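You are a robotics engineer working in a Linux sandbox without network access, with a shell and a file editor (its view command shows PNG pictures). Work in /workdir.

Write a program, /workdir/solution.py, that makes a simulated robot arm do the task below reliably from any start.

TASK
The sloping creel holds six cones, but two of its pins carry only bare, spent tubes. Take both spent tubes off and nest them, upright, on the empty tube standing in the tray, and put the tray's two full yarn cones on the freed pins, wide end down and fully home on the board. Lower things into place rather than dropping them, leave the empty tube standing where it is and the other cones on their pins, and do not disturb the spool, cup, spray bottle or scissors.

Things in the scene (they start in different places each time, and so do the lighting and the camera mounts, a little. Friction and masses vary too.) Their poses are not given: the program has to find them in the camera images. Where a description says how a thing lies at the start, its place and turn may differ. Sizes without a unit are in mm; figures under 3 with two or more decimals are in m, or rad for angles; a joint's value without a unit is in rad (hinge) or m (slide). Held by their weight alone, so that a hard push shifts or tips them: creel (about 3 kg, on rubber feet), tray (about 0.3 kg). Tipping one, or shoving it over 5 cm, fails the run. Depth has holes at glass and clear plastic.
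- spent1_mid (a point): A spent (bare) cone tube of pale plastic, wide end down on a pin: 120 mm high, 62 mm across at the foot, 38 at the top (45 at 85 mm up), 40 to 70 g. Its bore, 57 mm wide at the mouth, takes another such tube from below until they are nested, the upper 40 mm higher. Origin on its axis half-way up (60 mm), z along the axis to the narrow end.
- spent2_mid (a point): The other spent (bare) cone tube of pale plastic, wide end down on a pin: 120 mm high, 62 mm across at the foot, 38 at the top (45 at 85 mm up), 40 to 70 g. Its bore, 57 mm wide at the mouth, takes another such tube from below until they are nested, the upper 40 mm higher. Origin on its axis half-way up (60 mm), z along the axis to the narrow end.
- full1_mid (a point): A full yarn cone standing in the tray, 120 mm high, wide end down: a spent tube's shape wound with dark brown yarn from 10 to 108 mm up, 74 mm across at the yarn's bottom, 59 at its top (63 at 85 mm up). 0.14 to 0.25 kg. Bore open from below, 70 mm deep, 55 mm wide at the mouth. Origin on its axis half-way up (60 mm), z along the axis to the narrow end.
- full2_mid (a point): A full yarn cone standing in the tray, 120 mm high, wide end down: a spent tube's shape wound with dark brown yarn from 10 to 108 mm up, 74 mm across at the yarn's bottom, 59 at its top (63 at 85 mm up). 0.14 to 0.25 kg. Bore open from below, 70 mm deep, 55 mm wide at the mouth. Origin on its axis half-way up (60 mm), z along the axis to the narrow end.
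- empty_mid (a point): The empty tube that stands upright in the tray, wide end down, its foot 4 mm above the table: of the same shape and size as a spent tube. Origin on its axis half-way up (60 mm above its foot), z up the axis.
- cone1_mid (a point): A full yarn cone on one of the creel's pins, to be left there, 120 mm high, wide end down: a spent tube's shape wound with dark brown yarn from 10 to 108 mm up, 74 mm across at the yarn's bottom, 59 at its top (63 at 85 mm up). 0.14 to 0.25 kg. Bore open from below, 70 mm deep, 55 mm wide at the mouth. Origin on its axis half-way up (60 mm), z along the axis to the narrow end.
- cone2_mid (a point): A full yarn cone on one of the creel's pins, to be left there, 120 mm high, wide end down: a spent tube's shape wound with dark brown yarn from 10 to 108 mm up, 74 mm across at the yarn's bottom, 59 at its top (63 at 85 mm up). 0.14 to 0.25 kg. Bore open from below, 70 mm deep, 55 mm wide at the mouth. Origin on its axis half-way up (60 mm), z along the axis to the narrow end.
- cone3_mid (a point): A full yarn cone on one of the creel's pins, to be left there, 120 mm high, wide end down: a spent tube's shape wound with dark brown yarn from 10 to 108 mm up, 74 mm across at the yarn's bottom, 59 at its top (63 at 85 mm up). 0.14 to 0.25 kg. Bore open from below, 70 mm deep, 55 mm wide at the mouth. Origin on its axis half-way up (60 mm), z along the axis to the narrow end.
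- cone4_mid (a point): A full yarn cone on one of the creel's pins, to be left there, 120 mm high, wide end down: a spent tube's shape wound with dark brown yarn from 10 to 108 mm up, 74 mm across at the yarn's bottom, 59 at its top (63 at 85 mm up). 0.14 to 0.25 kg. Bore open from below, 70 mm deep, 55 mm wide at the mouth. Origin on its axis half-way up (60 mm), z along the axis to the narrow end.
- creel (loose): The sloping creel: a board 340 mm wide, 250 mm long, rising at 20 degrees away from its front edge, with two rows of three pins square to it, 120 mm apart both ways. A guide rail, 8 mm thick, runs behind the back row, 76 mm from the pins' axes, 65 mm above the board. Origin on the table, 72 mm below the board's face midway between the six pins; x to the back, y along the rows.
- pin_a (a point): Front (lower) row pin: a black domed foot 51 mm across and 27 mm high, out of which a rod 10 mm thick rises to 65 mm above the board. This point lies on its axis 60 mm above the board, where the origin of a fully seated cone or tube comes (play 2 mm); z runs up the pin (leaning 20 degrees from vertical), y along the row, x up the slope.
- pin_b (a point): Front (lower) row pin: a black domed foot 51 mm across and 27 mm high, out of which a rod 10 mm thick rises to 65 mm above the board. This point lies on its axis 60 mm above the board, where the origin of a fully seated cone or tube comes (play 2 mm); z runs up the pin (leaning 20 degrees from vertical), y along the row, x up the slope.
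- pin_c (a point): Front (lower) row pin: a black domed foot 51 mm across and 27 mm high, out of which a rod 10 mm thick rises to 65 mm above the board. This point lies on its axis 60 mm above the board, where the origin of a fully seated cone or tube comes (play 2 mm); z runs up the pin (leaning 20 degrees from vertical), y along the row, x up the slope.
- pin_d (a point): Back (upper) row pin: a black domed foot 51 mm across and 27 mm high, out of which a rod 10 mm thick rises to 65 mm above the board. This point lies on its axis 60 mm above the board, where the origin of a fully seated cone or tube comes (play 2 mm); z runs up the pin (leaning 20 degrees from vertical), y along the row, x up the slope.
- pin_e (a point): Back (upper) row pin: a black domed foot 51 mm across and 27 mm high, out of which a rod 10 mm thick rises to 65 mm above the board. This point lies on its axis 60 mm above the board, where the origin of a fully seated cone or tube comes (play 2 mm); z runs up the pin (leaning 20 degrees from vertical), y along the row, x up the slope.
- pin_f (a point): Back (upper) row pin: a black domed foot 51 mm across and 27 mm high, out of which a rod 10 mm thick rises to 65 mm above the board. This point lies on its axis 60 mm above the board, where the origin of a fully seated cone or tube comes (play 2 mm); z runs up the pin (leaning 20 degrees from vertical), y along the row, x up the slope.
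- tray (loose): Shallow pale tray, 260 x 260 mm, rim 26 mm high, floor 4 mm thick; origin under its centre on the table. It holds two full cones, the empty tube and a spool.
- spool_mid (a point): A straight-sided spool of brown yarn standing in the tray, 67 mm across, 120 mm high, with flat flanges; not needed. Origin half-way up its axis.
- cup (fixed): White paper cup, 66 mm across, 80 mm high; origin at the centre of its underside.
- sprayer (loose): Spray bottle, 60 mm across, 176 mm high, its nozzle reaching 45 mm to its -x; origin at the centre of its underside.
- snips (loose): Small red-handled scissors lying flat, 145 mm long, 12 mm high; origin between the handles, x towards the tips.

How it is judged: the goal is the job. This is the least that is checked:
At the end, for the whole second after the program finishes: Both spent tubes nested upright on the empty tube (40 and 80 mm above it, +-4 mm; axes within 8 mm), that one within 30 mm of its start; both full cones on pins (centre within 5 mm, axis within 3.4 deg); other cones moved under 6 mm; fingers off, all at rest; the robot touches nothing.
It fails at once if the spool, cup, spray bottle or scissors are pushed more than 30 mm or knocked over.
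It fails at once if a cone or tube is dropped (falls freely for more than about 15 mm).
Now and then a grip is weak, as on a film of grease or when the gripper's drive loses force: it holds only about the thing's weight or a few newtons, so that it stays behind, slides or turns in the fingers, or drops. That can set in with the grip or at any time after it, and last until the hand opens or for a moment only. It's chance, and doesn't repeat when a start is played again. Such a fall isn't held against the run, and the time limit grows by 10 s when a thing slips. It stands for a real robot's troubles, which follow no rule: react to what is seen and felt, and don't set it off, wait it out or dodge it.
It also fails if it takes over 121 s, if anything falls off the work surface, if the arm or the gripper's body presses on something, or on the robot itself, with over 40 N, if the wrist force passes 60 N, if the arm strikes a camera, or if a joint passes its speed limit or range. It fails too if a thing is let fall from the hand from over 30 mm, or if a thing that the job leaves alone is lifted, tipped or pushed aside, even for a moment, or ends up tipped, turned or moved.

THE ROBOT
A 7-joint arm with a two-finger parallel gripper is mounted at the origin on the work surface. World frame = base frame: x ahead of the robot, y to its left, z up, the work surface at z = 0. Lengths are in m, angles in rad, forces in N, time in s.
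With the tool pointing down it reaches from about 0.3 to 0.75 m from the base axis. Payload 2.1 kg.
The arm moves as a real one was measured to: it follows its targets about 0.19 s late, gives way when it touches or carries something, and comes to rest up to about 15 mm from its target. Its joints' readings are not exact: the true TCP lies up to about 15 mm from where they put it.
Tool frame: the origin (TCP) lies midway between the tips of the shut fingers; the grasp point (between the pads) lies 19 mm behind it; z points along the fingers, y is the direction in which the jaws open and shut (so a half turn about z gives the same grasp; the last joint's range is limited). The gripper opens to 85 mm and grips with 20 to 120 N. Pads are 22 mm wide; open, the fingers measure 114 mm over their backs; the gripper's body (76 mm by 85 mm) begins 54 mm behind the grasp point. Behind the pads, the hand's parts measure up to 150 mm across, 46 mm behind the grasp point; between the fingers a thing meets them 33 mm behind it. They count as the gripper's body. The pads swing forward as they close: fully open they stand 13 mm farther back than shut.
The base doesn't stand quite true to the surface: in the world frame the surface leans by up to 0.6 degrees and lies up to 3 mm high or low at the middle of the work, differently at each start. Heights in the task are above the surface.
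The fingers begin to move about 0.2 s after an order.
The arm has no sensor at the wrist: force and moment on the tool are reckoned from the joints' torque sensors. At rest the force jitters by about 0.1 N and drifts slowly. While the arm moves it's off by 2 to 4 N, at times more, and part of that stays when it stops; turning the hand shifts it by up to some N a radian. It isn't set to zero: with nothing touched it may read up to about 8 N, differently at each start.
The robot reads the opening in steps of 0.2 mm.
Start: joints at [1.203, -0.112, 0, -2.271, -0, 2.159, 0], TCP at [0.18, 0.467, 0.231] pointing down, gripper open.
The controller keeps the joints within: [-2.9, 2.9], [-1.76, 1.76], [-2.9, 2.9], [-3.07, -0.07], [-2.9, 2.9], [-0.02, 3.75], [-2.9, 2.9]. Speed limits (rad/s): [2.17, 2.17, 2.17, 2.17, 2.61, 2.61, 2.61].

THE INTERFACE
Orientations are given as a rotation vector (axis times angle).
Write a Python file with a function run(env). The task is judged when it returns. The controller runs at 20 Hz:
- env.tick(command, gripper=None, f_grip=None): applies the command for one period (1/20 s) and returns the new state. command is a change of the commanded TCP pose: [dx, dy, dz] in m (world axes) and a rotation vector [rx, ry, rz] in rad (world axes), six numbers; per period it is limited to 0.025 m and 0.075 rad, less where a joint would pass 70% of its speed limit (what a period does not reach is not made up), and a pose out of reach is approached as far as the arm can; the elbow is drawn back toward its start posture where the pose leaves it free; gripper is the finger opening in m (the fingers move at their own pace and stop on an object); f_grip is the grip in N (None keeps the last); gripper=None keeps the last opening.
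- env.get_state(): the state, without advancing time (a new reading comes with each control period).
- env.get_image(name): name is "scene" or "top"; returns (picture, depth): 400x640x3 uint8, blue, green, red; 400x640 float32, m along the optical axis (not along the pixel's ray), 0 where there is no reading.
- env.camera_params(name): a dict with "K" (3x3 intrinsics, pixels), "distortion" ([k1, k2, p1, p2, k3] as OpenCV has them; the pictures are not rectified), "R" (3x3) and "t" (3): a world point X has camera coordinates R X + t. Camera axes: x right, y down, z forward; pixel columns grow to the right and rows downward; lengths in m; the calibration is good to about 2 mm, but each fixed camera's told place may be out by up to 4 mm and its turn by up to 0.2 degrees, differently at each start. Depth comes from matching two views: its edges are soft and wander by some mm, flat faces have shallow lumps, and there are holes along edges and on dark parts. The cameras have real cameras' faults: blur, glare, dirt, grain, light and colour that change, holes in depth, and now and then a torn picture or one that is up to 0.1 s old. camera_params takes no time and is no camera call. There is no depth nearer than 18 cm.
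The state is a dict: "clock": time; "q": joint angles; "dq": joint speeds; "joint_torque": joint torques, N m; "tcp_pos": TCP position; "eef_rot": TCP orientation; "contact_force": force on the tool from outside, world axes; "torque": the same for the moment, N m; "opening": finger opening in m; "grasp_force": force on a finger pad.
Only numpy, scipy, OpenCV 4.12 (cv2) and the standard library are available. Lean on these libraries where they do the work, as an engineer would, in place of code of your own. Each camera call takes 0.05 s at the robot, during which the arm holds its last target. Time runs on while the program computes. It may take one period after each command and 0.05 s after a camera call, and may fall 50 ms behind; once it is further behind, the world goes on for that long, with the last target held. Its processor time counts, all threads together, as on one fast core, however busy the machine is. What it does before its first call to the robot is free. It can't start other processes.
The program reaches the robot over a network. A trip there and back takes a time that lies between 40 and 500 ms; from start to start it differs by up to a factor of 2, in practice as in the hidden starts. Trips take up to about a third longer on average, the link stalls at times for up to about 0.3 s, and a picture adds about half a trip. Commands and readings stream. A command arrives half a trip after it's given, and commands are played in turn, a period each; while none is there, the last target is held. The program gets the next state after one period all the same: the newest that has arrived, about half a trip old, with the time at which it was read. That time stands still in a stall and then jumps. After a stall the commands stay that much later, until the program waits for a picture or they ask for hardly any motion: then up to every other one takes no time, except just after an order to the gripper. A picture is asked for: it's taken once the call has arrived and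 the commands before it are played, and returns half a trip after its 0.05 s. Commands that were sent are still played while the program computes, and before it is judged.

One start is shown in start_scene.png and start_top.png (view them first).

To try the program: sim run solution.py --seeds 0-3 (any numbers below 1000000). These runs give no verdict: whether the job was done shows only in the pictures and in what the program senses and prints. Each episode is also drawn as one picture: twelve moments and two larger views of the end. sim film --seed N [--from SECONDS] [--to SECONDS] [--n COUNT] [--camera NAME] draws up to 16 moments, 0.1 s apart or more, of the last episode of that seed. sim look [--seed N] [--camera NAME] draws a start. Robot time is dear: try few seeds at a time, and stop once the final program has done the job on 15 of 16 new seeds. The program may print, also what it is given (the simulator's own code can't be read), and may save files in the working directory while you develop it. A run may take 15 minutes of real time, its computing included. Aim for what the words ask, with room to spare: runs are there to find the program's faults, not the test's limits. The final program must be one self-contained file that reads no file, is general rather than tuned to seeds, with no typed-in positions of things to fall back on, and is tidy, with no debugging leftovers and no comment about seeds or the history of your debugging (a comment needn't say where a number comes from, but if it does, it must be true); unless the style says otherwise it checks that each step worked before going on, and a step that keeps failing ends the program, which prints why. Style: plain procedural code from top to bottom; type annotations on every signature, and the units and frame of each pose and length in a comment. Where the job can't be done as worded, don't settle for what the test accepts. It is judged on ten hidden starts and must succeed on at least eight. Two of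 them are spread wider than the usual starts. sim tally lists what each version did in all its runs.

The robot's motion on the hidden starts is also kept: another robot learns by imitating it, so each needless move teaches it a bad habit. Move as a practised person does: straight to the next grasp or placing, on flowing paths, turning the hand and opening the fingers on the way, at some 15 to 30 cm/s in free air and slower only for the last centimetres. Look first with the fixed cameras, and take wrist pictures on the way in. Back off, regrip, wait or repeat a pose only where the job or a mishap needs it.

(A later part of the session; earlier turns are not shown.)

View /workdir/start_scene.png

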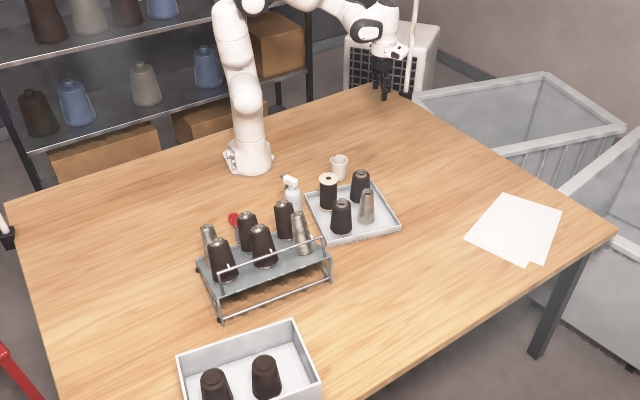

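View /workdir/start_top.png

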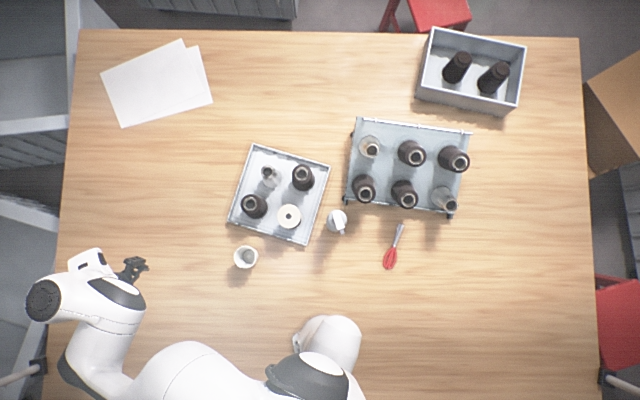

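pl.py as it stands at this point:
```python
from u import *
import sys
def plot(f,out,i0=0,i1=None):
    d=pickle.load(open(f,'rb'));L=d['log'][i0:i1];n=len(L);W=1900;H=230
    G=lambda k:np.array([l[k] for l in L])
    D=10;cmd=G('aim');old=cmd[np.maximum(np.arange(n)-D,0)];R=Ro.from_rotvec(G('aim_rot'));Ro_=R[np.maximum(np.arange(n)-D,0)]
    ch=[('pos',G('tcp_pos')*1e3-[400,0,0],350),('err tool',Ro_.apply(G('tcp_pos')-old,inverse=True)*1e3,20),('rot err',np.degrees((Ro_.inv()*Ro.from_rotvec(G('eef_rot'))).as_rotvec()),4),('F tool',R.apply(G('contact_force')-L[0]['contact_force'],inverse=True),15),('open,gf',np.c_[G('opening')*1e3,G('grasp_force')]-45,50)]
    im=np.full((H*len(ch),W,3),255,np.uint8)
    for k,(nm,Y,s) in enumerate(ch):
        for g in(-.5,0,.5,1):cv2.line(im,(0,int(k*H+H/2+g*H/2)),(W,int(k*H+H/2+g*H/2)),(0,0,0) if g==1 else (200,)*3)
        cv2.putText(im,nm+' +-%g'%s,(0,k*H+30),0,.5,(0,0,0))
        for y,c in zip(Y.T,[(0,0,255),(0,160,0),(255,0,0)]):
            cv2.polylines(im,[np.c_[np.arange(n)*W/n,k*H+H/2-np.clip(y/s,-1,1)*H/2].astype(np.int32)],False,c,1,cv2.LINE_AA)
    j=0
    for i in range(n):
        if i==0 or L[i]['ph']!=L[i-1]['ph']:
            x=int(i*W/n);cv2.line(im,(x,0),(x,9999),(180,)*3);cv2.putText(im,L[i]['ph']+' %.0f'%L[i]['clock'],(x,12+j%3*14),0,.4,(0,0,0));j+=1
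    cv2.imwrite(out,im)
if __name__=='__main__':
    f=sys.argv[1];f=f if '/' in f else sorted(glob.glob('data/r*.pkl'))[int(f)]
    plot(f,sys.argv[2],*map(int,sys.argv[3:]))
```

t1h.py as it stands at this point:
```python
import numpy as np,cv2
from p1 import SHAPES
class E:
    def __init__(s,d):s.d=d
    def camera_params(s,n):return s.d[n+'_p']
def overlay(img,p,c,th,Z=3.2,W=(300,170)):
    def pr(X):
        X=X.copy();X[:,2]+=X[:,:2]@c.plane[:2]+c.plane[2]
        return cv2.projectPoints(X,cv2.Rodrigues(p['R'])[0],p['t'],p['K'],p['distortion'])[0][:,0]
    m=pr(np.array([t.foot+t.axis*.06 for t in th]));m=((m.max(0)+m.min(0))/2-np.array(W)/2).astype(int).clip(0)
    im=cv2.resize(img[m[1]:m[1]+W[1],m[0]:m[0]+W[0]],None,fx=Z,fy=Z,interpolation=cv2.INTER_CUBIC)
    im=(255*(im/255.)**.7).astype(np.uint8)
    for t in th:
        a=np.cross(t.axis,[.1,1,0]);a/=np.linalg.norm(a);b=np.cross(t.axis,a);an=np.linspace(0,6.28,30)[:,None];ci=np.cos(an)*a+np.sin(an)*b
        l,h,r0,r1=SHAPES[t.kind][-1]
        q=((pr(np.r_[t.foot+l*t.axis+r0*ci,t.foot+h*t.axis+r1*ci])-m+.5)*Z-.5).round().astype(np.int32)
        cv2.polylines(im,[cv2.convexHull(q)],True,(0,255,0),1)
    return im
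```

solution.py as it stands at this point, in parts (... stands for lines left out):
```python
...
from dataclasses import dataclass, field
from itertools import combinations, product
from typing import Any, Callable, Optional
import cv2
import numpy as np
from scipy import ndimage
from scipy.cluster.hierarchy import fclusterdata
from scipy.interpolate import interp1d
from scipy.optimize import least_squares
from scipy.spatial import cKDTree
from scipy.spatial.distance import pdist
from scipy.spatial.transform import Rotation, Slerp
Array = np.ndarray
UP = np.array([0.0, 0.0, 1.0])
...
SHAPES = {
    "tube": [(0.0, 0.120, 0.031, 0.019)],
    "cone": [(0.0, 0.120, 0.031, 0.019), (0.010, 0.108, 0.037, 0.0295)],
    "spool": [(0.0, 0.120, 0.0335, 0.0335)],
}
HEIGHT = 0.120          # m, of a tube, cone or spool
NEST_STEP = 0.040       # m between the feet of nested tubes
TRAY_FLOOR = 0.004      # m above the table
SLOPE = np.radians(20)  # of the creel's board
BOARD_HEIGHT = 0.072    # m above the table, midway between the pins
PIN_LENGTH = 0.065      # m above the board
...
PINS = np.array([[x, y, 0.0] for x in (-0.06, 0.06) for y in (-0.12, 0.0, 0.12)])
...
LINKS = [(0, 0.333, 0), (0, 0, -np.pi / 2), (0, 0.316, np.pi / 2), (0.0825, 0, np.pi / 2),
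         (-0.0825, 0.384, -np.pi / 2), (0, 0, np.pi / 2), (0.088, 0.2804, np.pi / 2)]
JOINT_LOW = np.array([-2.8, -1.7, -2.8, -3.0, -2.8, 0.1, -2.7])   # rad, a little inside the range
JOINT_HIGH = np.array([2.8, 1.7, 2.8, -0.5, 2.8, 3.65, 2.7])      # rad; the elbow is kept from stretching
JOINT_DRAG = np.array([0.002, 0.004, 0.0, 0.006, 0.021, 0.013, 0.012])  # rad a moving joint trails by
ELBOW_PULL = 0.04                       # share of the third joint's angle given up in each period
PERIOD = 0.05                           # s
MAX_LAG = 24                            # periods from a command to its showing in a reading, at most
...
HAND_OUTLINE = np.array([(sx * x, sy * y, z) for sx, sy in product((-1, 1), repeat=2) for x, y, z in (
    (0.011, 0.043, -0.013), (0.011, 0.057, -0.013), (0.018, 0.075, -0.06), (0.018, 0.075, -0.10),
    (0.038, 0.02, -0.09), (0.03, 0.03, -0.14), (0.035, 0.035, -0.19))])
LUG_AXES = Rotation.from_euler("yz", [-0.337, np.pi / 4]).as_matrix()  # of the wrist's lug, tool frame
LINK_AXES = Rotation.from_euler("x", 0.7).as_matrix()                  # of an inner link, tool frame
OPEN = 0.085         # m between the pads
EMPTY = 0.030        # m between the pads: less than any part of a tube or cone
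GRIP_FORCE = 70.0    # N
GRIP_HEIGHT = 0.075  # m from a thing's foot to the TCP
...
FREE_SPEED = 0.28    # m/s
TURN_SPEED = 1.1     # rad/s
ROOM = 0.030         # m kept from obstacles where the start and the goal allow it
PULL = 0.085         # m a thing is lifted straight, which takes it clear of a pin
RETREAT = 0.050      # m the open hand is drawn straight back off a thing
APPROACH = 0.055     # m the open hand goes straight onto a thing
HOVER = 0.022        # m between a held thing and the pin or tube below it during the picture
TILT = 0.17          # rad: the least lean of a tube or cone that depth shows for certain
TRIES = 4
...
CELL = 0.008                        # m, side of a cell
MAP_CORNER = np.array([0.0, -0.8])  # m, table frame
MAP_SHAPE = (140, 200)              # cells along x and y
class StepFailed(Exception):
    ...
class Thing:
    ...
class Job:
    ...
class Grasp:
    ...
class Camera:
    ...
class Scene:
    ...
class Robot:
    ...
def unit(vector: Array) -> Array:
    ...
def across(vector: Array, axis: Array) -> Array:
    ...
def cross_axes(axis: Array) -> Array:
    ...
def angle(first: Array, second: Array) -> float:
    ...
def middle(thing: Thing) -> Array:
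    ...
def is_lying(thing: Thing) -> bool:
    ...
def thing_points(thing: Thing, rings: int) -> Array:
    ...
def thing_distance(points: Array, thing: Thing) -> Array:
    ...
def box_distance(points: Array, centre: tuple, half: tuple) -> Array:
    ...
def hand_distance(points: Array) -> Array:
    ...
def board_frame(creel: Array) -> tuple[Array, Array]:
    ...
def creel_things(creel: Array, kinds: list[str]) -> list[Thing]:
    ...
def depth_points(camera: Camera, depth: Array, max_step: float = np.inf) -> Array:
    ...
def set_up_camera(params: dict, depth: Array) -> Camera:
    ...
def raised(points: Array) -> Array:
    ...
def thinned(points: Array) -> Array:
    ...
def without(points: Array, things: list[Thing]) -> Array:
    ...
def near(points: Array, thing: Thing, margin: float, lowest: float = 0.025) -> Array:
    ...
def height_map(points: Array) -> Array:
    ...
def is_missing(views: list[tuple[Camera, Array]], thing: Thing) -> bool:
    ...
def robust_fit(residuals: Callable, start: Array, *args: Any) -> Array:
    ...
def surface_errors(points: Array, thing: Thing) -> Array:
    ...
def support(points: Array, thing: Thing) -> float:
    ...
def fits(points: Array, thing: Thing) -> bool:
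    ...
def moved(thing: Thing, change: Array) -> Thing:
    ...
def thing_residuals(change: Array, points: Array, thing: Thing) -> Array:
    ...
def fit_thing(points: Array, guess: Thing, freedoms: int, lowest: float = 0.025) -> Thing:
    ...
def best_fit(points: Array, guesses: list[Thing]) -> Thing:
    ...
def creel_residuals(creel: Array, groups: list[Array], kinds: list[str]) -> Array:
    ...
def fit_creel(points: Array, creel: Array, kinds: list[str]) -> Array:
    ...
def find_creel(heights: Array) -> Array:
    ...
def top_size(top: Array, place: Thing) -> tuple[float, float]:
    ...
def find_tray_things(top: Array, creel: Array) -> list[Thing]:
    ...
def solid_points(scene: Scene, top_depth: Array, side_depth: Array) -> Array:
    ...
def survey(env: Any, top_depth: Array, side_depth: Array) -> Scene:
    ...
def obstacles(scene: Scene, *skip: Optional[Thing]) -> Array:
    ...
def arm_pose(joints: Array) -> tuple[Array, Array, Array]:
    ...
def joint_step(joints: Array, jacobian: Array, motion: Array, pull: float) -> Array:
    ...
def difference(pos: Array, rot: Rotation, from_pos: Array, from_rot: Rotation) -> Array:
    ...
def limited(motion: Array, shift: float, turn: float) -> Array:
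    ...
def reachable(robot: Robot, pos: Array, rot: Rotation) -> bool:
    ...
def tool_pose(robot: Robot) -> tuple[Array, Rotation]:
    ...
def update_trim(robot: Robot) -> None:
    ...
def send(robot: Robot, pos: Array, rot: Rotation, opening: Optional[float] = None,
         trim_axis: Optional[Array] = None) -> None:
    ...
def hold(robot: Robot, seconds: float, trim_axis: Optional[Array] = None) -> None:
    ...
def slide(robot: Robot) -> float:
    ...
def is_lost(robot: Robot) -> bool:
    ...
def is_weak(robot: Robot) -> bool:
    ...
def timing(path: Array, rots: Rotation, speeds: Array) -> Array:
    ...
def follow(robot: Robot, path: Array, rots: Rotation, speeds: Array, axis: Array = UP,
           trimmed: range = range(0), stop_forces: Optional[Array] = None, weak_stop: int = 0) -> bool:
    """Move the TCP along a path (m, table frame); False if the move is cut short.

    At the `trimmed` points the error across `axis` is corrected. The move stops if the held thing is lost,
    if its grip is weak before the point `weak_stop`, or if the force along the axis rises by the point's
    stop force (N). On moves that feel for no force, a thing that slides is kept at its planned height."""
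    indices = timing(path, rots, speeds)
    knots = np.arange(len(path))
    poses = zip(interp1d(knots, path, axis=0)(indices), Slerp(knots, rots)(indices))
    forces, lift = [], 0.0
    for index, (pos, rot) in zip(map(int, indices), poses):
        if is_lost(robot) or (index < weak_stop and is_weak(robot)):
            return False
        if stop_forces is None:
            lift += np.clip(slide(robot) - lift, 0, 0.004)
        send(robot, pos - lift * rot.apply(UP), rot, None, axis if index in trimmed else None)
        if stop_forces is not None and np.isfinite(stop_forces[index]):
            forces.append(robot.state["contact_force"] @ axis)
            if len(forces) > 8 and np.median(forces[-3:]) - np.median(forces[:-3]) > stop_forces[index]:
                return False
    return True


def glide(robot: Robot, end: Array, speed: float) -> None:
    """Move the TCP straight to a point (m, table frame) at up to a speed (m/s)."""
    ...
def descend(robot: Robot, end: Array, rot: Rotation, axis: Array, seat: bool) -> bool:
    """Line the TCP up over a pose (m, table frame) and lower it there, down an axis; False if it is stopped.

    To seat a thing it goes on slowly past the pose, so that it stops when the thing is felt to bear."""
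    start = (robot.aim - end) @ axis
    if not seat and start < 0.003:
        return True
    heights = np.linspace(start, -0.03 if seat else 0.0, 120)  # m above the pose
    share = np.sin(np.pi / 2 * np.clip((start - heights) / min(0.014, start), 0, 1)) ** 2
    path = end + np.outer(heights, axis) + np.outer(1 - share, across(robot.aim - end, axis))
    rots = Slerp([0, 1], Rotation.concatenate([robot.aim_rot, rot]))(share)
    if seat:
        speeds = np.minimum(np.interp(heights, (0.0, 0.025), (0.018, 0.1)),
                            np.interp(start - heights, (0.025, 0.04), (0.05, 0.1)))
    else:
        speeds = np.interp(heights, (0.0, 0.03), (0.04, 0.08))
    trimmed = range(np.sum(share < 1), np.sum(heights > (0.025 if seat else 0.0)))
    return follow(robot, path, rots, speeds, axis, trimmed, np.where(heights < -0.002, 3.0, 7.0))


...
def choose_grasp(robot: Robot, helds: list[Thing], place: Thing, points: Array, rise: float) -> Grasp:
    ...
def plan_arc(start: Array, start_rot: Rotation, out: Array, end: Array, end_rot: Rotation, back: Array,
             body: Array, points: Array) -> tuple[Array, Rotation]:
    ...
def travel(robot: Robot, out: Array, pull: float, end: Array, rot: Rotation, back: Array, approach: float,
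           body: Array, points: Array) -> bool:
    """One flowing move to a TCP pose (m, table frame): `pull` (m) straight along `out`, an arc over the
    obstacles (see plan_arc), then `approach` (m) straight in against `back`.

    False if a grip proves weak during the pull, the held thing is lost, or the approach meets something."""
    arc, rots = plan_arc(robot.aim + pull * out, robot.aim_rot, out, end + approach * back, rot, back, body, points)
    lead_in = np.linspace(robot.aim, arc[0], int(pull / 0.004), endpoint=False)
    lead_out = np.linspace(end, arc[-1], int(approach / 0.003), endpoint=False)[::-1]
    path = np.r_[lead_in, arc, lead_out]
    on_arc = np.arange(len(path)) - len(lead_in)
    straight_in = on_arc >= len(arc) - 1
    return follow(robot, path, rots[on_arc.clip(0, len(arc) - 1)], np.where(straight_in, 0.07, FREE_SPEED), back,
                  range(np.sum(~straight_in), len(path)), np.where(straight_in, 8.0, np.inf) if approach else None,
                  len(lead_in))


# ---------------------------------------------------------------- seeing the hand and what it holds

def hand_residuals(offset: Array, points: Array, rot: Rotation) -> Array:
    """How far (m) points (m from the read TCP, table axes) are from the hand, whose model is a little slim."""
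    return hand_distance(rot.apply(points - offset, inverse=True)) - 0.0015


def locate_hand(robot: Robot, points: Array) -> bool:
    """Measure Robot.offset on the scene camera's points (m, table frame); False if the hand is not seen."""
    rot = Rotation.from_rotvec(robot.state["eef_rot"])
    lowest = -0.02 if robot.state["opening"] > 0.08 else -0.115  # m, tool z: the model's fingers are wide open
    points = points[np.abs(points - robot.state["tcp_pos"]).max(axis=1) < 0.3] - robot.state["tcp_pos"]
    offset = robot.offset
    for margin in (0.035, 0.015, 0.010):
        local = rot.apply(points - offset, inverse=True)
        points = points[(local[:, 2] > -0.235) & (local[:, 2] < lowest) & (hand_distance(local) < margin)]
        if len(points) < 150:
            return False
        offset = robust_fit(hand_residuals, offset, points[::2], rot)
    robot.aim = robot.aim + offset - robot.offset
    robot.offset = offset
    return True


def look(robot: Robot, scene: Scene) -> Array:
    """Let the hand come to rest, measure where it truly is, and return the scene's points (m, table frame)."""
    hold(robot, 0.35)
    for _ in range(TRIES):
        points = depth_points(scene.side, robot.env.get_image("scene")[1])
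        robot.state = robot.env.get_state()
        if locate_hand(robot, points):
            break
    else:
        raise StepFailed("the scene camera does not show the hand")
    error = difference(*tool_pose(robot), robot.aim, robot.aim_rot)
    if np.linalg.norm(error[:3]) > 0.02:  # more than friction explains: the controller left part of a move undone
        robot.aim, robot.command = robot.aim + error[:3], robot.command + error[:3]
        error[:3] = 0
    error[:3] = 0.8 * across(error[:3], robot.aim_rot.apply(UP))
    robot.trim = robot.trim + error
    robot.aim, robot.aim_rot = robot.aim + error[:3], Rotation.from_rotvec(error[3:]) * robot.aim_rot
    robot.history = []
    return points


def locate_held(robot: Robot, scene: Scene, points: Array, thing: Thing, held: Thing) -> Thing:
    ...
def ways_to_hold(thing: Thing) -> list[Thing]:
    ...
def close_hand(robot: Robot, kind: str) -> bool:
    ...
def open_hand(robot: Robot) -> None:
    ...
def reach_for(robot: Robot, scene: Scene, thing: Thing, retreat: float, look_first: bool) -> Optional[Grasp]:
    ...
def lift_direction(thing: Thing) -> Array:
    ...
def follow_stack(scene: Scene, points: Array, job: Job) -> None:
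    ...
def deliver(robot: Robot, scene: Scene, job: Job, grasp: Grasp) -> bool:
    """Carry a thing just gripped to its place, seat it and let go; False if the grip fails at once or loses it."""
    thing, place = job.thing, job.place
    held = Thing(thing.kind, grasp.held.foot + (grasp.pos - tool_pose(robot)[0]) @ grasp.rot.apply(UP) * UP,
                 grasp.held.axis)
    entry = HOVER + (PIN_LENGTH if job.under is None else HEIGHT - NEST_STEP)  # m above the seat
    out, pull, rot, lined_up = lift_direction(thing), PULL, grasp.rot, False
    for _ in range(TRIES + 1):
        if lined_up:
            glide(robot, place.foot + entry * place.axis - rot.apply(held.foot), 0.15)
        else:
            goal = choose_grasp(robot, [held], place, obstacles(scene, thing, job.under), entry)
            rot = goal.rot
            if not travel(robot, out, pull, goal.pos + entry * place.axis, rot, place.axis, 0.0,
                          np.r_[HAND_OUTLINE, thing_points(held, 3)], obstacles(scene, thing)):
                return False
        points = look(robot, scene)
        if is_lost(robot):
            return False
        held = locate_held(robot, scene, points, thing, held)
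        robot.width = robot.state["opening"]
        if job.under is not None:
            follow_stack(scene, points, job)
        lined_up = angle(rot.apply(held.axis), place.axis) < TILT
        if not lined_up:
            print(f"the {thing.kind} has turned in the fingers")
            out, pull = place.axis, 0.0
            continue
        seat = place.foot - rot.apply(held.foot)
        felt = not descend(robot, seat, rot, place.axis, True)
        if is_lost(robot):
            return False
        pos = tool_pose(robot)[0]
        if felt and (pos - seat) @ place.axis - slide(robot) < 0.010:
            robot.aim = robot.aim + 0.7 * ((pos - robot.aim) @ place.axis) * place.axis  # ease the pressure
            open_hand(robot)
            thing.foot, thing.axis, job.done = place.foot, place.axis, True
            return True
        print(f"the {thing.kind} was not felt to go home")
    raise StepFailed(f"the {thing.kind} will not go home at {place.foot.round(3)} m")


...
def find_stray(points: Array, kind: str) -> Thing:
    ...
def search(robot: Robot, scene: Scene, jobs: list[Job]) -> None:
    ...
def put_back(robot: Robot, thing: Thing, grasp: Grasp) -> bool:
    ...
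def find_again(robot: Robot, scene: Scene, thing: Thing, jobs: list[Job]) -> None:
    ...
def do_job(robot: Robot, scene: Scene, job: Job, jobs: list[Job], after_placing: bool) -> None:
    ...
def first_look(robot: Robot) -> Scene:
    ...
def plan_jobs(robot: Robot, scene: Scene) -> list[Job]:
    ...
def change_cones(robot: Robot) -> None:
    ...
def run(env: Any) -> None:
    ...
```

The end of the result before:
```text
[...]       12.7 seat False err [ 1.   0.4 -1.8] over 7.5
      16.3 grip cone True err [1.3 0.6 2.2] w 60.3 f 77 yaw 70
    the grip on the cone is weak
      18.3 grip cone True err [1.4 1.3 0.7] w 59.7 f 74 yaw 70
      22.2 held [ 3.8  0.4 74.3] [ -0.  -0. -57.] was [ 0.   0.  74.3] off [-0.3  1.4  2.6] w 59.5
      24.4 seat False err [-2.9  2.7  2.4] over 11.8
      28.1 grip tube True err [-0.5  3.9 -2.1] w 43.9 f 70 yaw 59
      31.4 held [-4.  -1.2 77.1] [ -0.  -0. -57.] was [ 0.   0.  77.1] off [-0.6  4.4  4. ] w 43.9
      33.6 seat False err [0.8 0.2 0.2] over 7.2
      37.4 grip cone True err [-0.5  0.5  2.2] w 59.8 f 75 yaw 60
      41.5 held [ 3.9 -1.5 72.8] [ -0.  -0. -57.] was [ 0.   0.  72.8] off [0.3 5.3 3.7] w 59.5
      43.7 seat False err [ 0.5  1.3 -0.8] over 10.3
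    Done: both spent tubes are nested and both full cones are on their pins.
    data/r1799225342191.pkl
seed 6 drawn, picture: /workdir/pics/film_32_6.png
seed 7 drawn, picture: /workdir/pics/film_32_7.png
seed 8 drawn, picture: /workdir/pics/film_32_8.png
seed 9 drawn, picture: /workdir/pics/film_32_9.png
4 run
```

```bash
cd /workdir; python3 pl.py data/r1799225276997.pkl z.png 330 620; python3 - <<'E'
import pickle,cv2,numpy as np,solution as S
from t1h import *
d=pickle.load(open('data/r1799225276997.pkl','rb'));sh=d['shots'];sc=S.survey(E(d),sh[0]['depth'],sh[1]['depth'])
for t in sc.on_pins:print(t.kind,t.foot.round(3))
print([s['s']['q'].round(2) for s in sh[3:6]])
o=[overlay(sh[0]['img'],d['top_p'],sc.top,sc.on_pins+sc.in_tray)]+[overlay(sh[k]['img'],d['scene_p'],sc.side,[S.Thing(t.kind,t.foot-sc.side.shift,t.axis) for t in sc.on_pins+sc.in_tray]) for k in(1,4,6)]
cv2.imwrite('z2.png',np.vstack([np.hstack(o[:2]),np.hstack(o[2:])]))
E
```

View /workdir/z.png

View /workdir/z2.png

```text
tube [ 0.455 -0.     0.051]
cone [0.447 0.12  0.051]
cone [0.44  0.239 0.051]
tube [0.568 0.007 0.093]
cone [0.56  0.127 0.093]
cone [0.552 0.247 0.093]
[array([-0.14,  0.41, -0.24, -1.63,  0.11,  2.04,  0.29]), array([-0.21, -0.6 ,  0.23, -2.91,  0.31,  2.63,  1.71]), array([-0.16, -0.52,  0.21, -2.9 ,  0.33,  2.71,  1.71])]
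```

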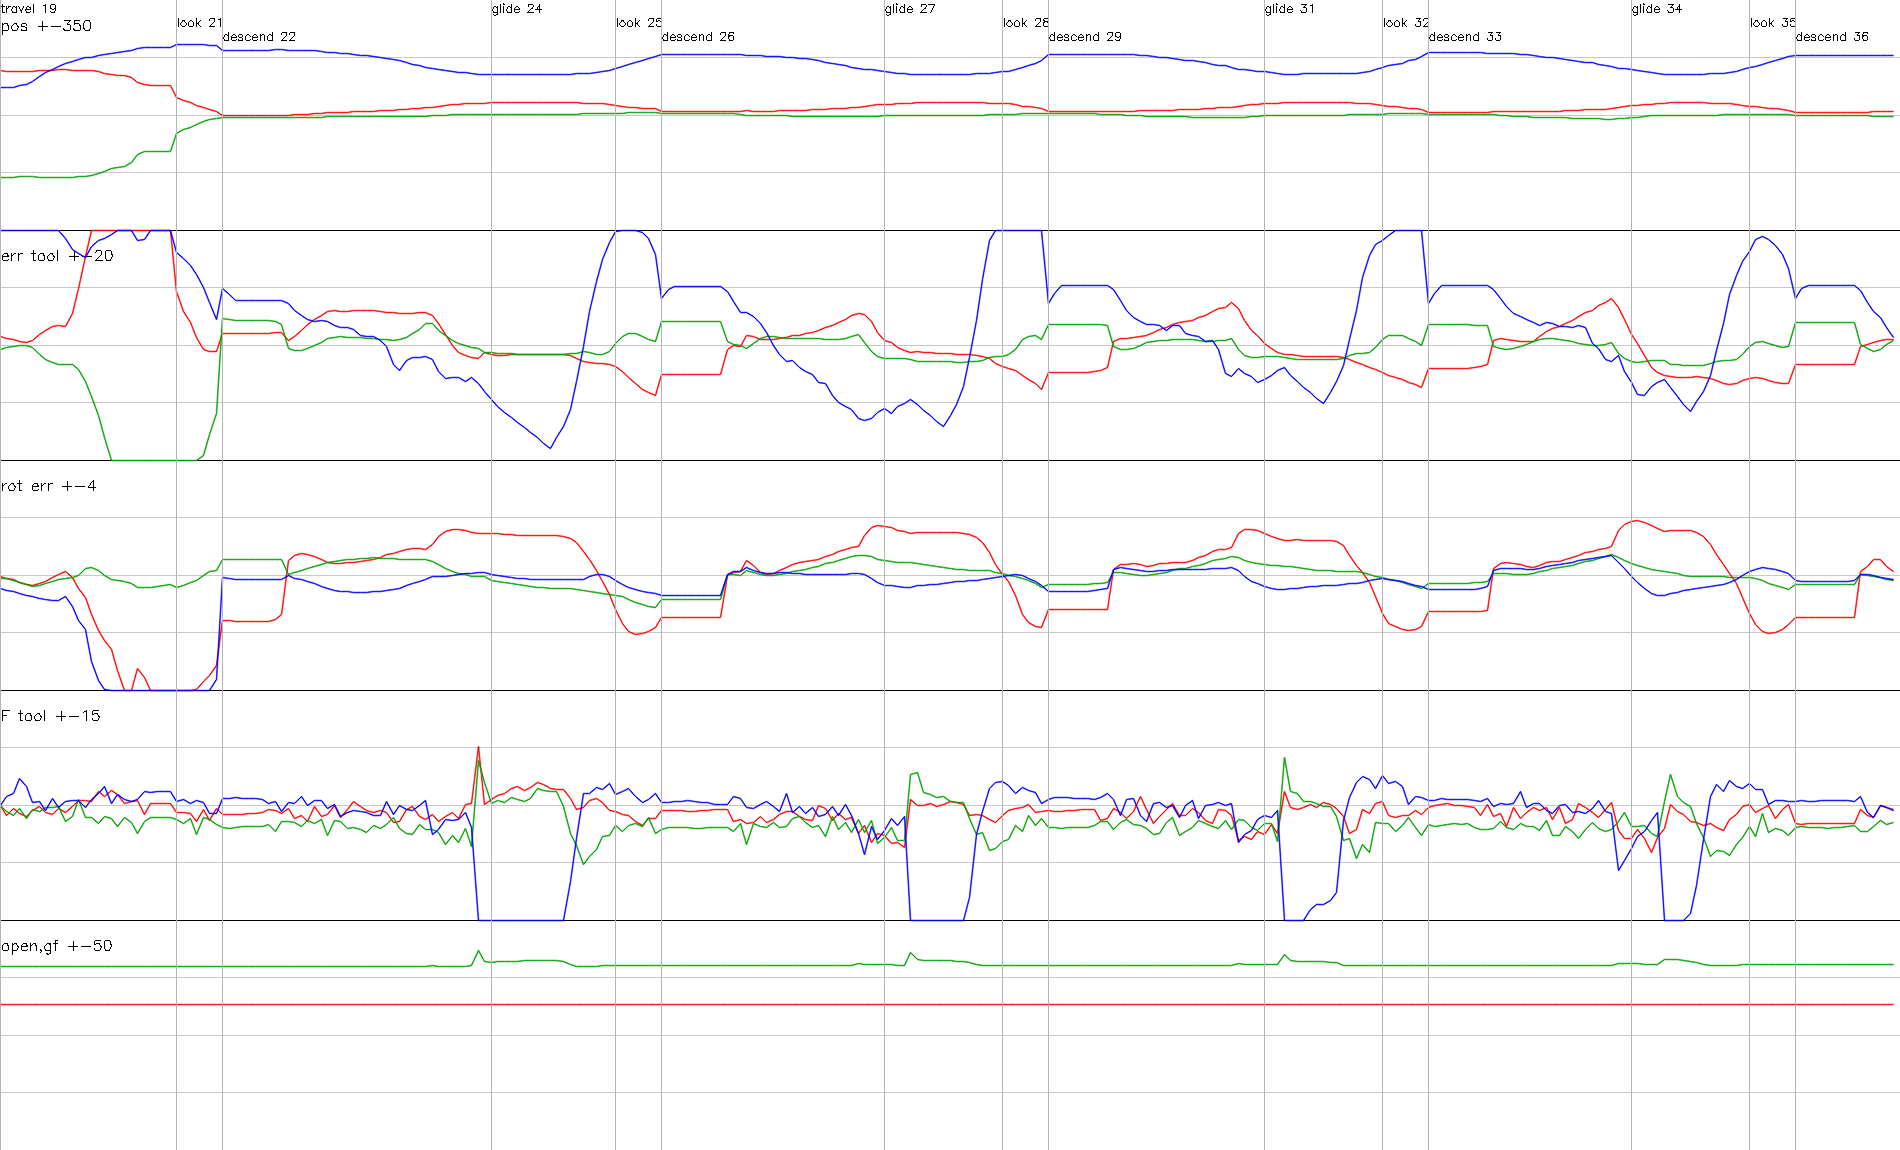

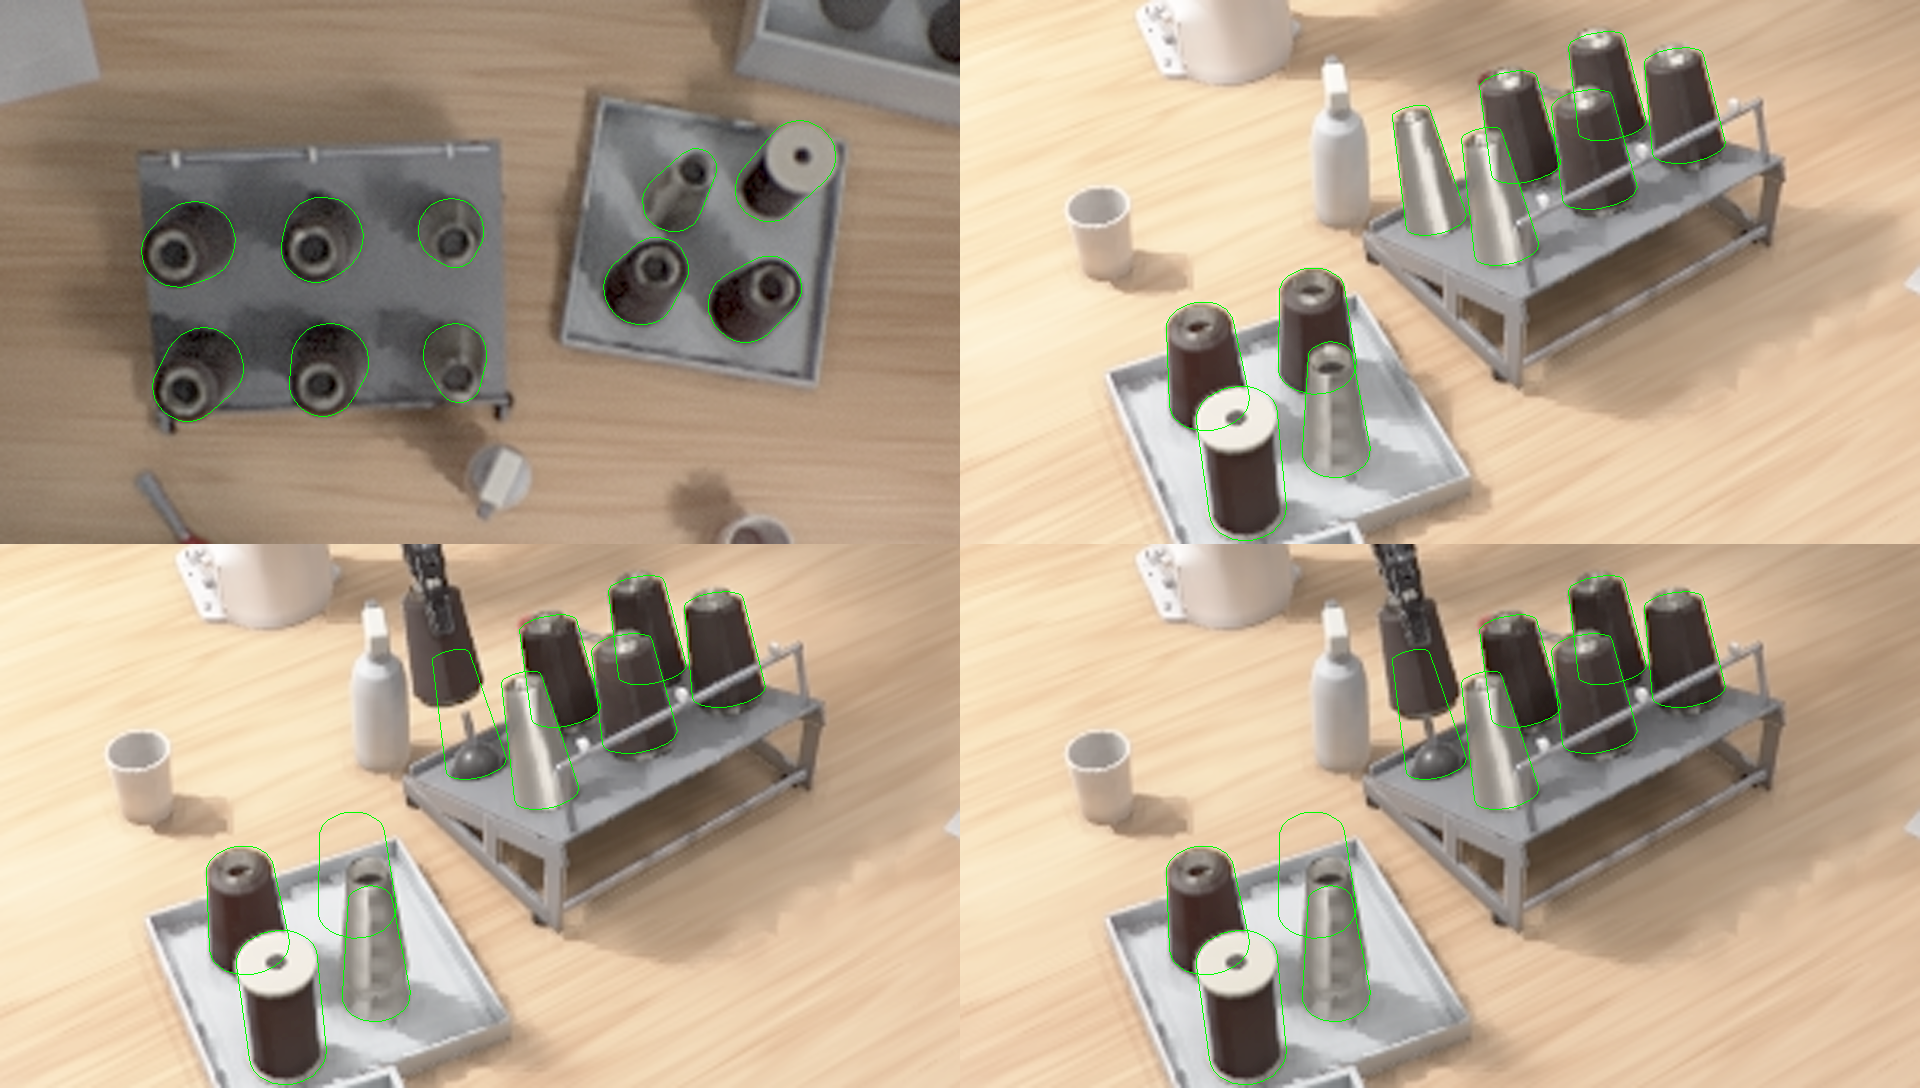

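```bash
cd /workdir; python3 - <<'E'
exec(open('ed.py').read())
fn('hand_residuals','''
def hand_residuals(shift: Array, local: Array) -> Array:
    """How far (m) points are from the hand, whose model is a little slim, shifted in x, y and maybe z (m, tool frame)."""
    return hand_distance(local - np.pad(shift, (0, 3 - len(shift)))) - 0.0015
''')
fn('locate_hand','''
def locate_hand(robot: Robot, points: Array) -> bool:
    """Measure Robot.offset on the scene camera's points (m, table frame); False if the hand is not seen.

    Unless the fingers are wide open only the round body is fitted, which says nothing along its axis."""
    pos, rot = tool_pose(robot)
    local = rot.apply(points[np.abs(points - pos).max(axis=1) < 0.3] - pos, inverse=True)
    freedoms, lowest = (3, -0.02) if robot.state["opening"] > 0.08 else (2, -0.115)  # lowest: m, tool z
    shift = np.zeros(3)
    for margin in (0.035, 0.015, 0.010):
        height = local[:, 2] - shift[2]
        local = local[(height > -0.235) & (height < lowest) & (hand_distance(local - shift) < margin)]
        if len(local) < 150:
            return False
        shift[:freedoms] = robust_fit(hand_residuals, shift[:freedoms], local[::2])
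    robot.aim, robot.offset = robot.aim + rot.apply(shift), robot.offset + rot.apply(shift)
    return True
''')
fn('follow','''
def follow(robot: Robot, path: Array, rots: Rotation, speeds: Array, axis: Array = UP, trimmed: range = range(0),
           stop_forces: Optional[Array] = None, feel_from: int = 0, weak_stop: int = 0) -> bool:
    """Move the TCP along a path (m, table frame) at up to these speeds (m/s); False if the move is cut short.

    At the `trimmed` points the error across `axis` is corrected. The move stops if the held thing is lost,
    if its grip is weak before the point `weak_stop`, or if, after the point `feel_from`, the force along the
    axis rises by the stop force (N) of the point where the hand is read to be. On a move without stop forces,
    a thing that slides in the fingers is kept at its planned height."""
    indices = timing(path, rots, speeds)
    knots = np.arange(len(path))
    poses = zip(interp1d(knots, path, axis=0)(indices), Slerp(knots, rots)(indices))
    forces, lift = [], 0.0
    for index, (pos, rot) in zip(map(int, indices), poses):
        if is_lost(robot) or (index < weak_stop and is_weak(robot)):
            return False
        if stop_forces is None:
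            lift += np.clip(slide(robot) - lift, 0, 0.004)
        send(robot, pos - lift * rot.apply(UP), rot, None, axis if index in trimmed else None)
        if stop_forces is not None and index >= feel_from:
            forces.append(robot.state["contact_force"] @ axis)
            reached = np.linalg.norm(path - tool_pose(robot)[0], axis=1).argmin()
            if len(forces) > 8 and np.median(forces[-3:]) - np.median(forces[:-3]) > stop_forces[reached]:
                return False
    return True
''')
rep("np.where(heights < -0.002, 3.0, 7.0))","np.where(seat & (heights < 0.006), 3.0, 7.0))")
rep('''    straight_in = on_arc >= len(arc) - 1
    return follow(robot, path, rots[on_arc.clip(0, len(arc) - 1)], np.where(straight_in, 0.07, FREE_SPEED), back,
                  range(np.sum(~straight_in), len(path)), np.where(straight_in, 8.0, np.inf) if approach else None,
                  len(lead_in))''','''    straight_in = range(len(lead_in) + len(arc) - 1, len(path))
    speeds = np.where(on_arc < len(arc) - 1, FREE_SPEED, 0.07)
    return follow(robot, path, rots[on_arc.clip(0, len(arc) - 1)], speeds, back, straight_in,
                  np.full(len(path), 8.0) if approach else None, straight_in.start, len(lead_in))''')
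rep('''        if is_lost(robot):
            return False
        pos = tool_pose(robot)[0]
        if felt and (pos - seat) @ place.axis - slide(robot) < 0.010:
            robot.aim = robot.aim + 0.7 * ((pos - robot.aim) @ place.axis) * place.axis  # ease the pressure
''','''        if (tool_pose(robot)[0] - seat) @ place.axis > 0.008:
            hold(robot, 0.6)  # the readings lag: what was felt may have been a brush on the way down
        if is_lost(robot):
            return False
        pos = tool_pose(robot)[0]
        if felt and (pos - seat) @ place.axis - slide(robot) < 0.011:
            robot.aim = robot.aim + 0.7 * ((pos - robot.aim) @ place.axis) * place.axis  # ease the pressure
''')
save()
E
cat > droptail.py <<'E'

# dev only: let go of the n-th carried thing part-way, to exercise the recovery
_send=send;_cnt=dict(n=0,t=-1,start=None)
_dl=deliver
def deliver(robot,scene,job,grasp):
    _cnt['n']+=1;_cnt['start']=grasp.pos;_cnt['goal']=job.place.foot
    return _dl(robot,scene,job,grasp)
def send(robot,pos,rot,opening=None,trim_axis=None):
    if _cnt['n']==DROP_N and robot.width and _cnt['t']<0 and np.linalg.norm((pos-_cnt['start'])[:2])>DROP_F*np.linalg.norm((_cnt['goal']-_cnt['start'])[:2]):
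        _cnt['t']=0;opening=robot.width+.008;_p('FORCED DROP')
    elif _cnt['t']>=0:
        _cnt['t']+=1
        if _cnt['t']==6:opening=0.
    _send(robot,pos,rot,opening,trim_axis)
E
cat solution.py tail.py > dev.py; (cat dev.py droptail.py; echo "DROP_N=1;DROP_F=.3") > devdrop.py; sim run dev.py --seeds 8 & sim run devdrop.py --seeds 3; wait
```

```text
seed 3: ran (15.27 s, 1.07 s of it while the program computed)
  peaks (forces smoothed over 0.04 s; joint_speed as a share of its limit): {'wrist_N': 13.41, 'joint_speed': 0.32}
  printed:
      6.6 grip tube True err [ 2.2  1.3 -1.1] w 43.7 f 70 yaw 53
      7.7 FORCED DROP
    the tube slipped out of the fingers
      12.6 stray [387.   43.9  77.9] [ 52.8 -17.7 -12.4]
    Stopped: the hand has no room or reach for the tube at [0.4 0.  0.1] m.
    data/r1799225442999.pkl
seed 3 drawn, picture: /workdir/pics/film_34_3.png
1 run
seed 8: ran (44.97 s, 1.04 s of it while the program computed)
  peaks (forces smoothed over 0.04 s; joint_speed as a share of its limit): {'wrist_N': 16.7, 'joint_speed': 0.51}
  printed:
      7.0 grip tube True err [-1.9  2.3 -0.5] w 43.9 f 70 yaw 68
      10.6 held [ 0.9 -0.4 75.6] [ -0.  -0. -57.] was [ 0.   0.  75.6] off [0.7 4.9 2.3] w 43.7
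      12.8 seat False err [ 0.4  1.2 -2.9] over 8.2
      16.7 grip cone True err [-0.8 -0.8  2.4] w 59.5 f 75 yaw -60
      19.7 held [ 2.   0.2 72.6] [ -0.  -0. -57.] was [ 0.   0.  72.6] off [-3.8 -0.5  0.6] w 59.4
      22.2 seat False err [-2.2 -1.5  2.9] over 15.6
      26.4 grip tube True err [ 1.2 -1.8 -1.3] w 43.6 f 71 yaw -54
      29.4 held [-1.1 -0.5 76.3] [ -0.  -0. -57.] was [ 0.   0.  76.3] off [1.3 5.1 0.7] w 43.6
      31.4 seat False err [ 1.1  1.  -1.4] over 5.3
      35.2 grip cone True err [1.1 1.3 2.5] w 59.7 f 75 yaw -50
      38.4 held [-0.2  0.8 72.5] [ -0.  -0. -57.] was [ 0.   0.  72.5] off [-1.9  1.3 -0.6] w 59.4
      40.9 seat False err [-0.  -1.5  3.1] over 17.4
    Done: both spent tubes are nested and both full cones are on their pins.
    data/r1799225528461.pkl
seed 8 drawn, picture: /workdir/pics/film_33_8.png
1 run
```

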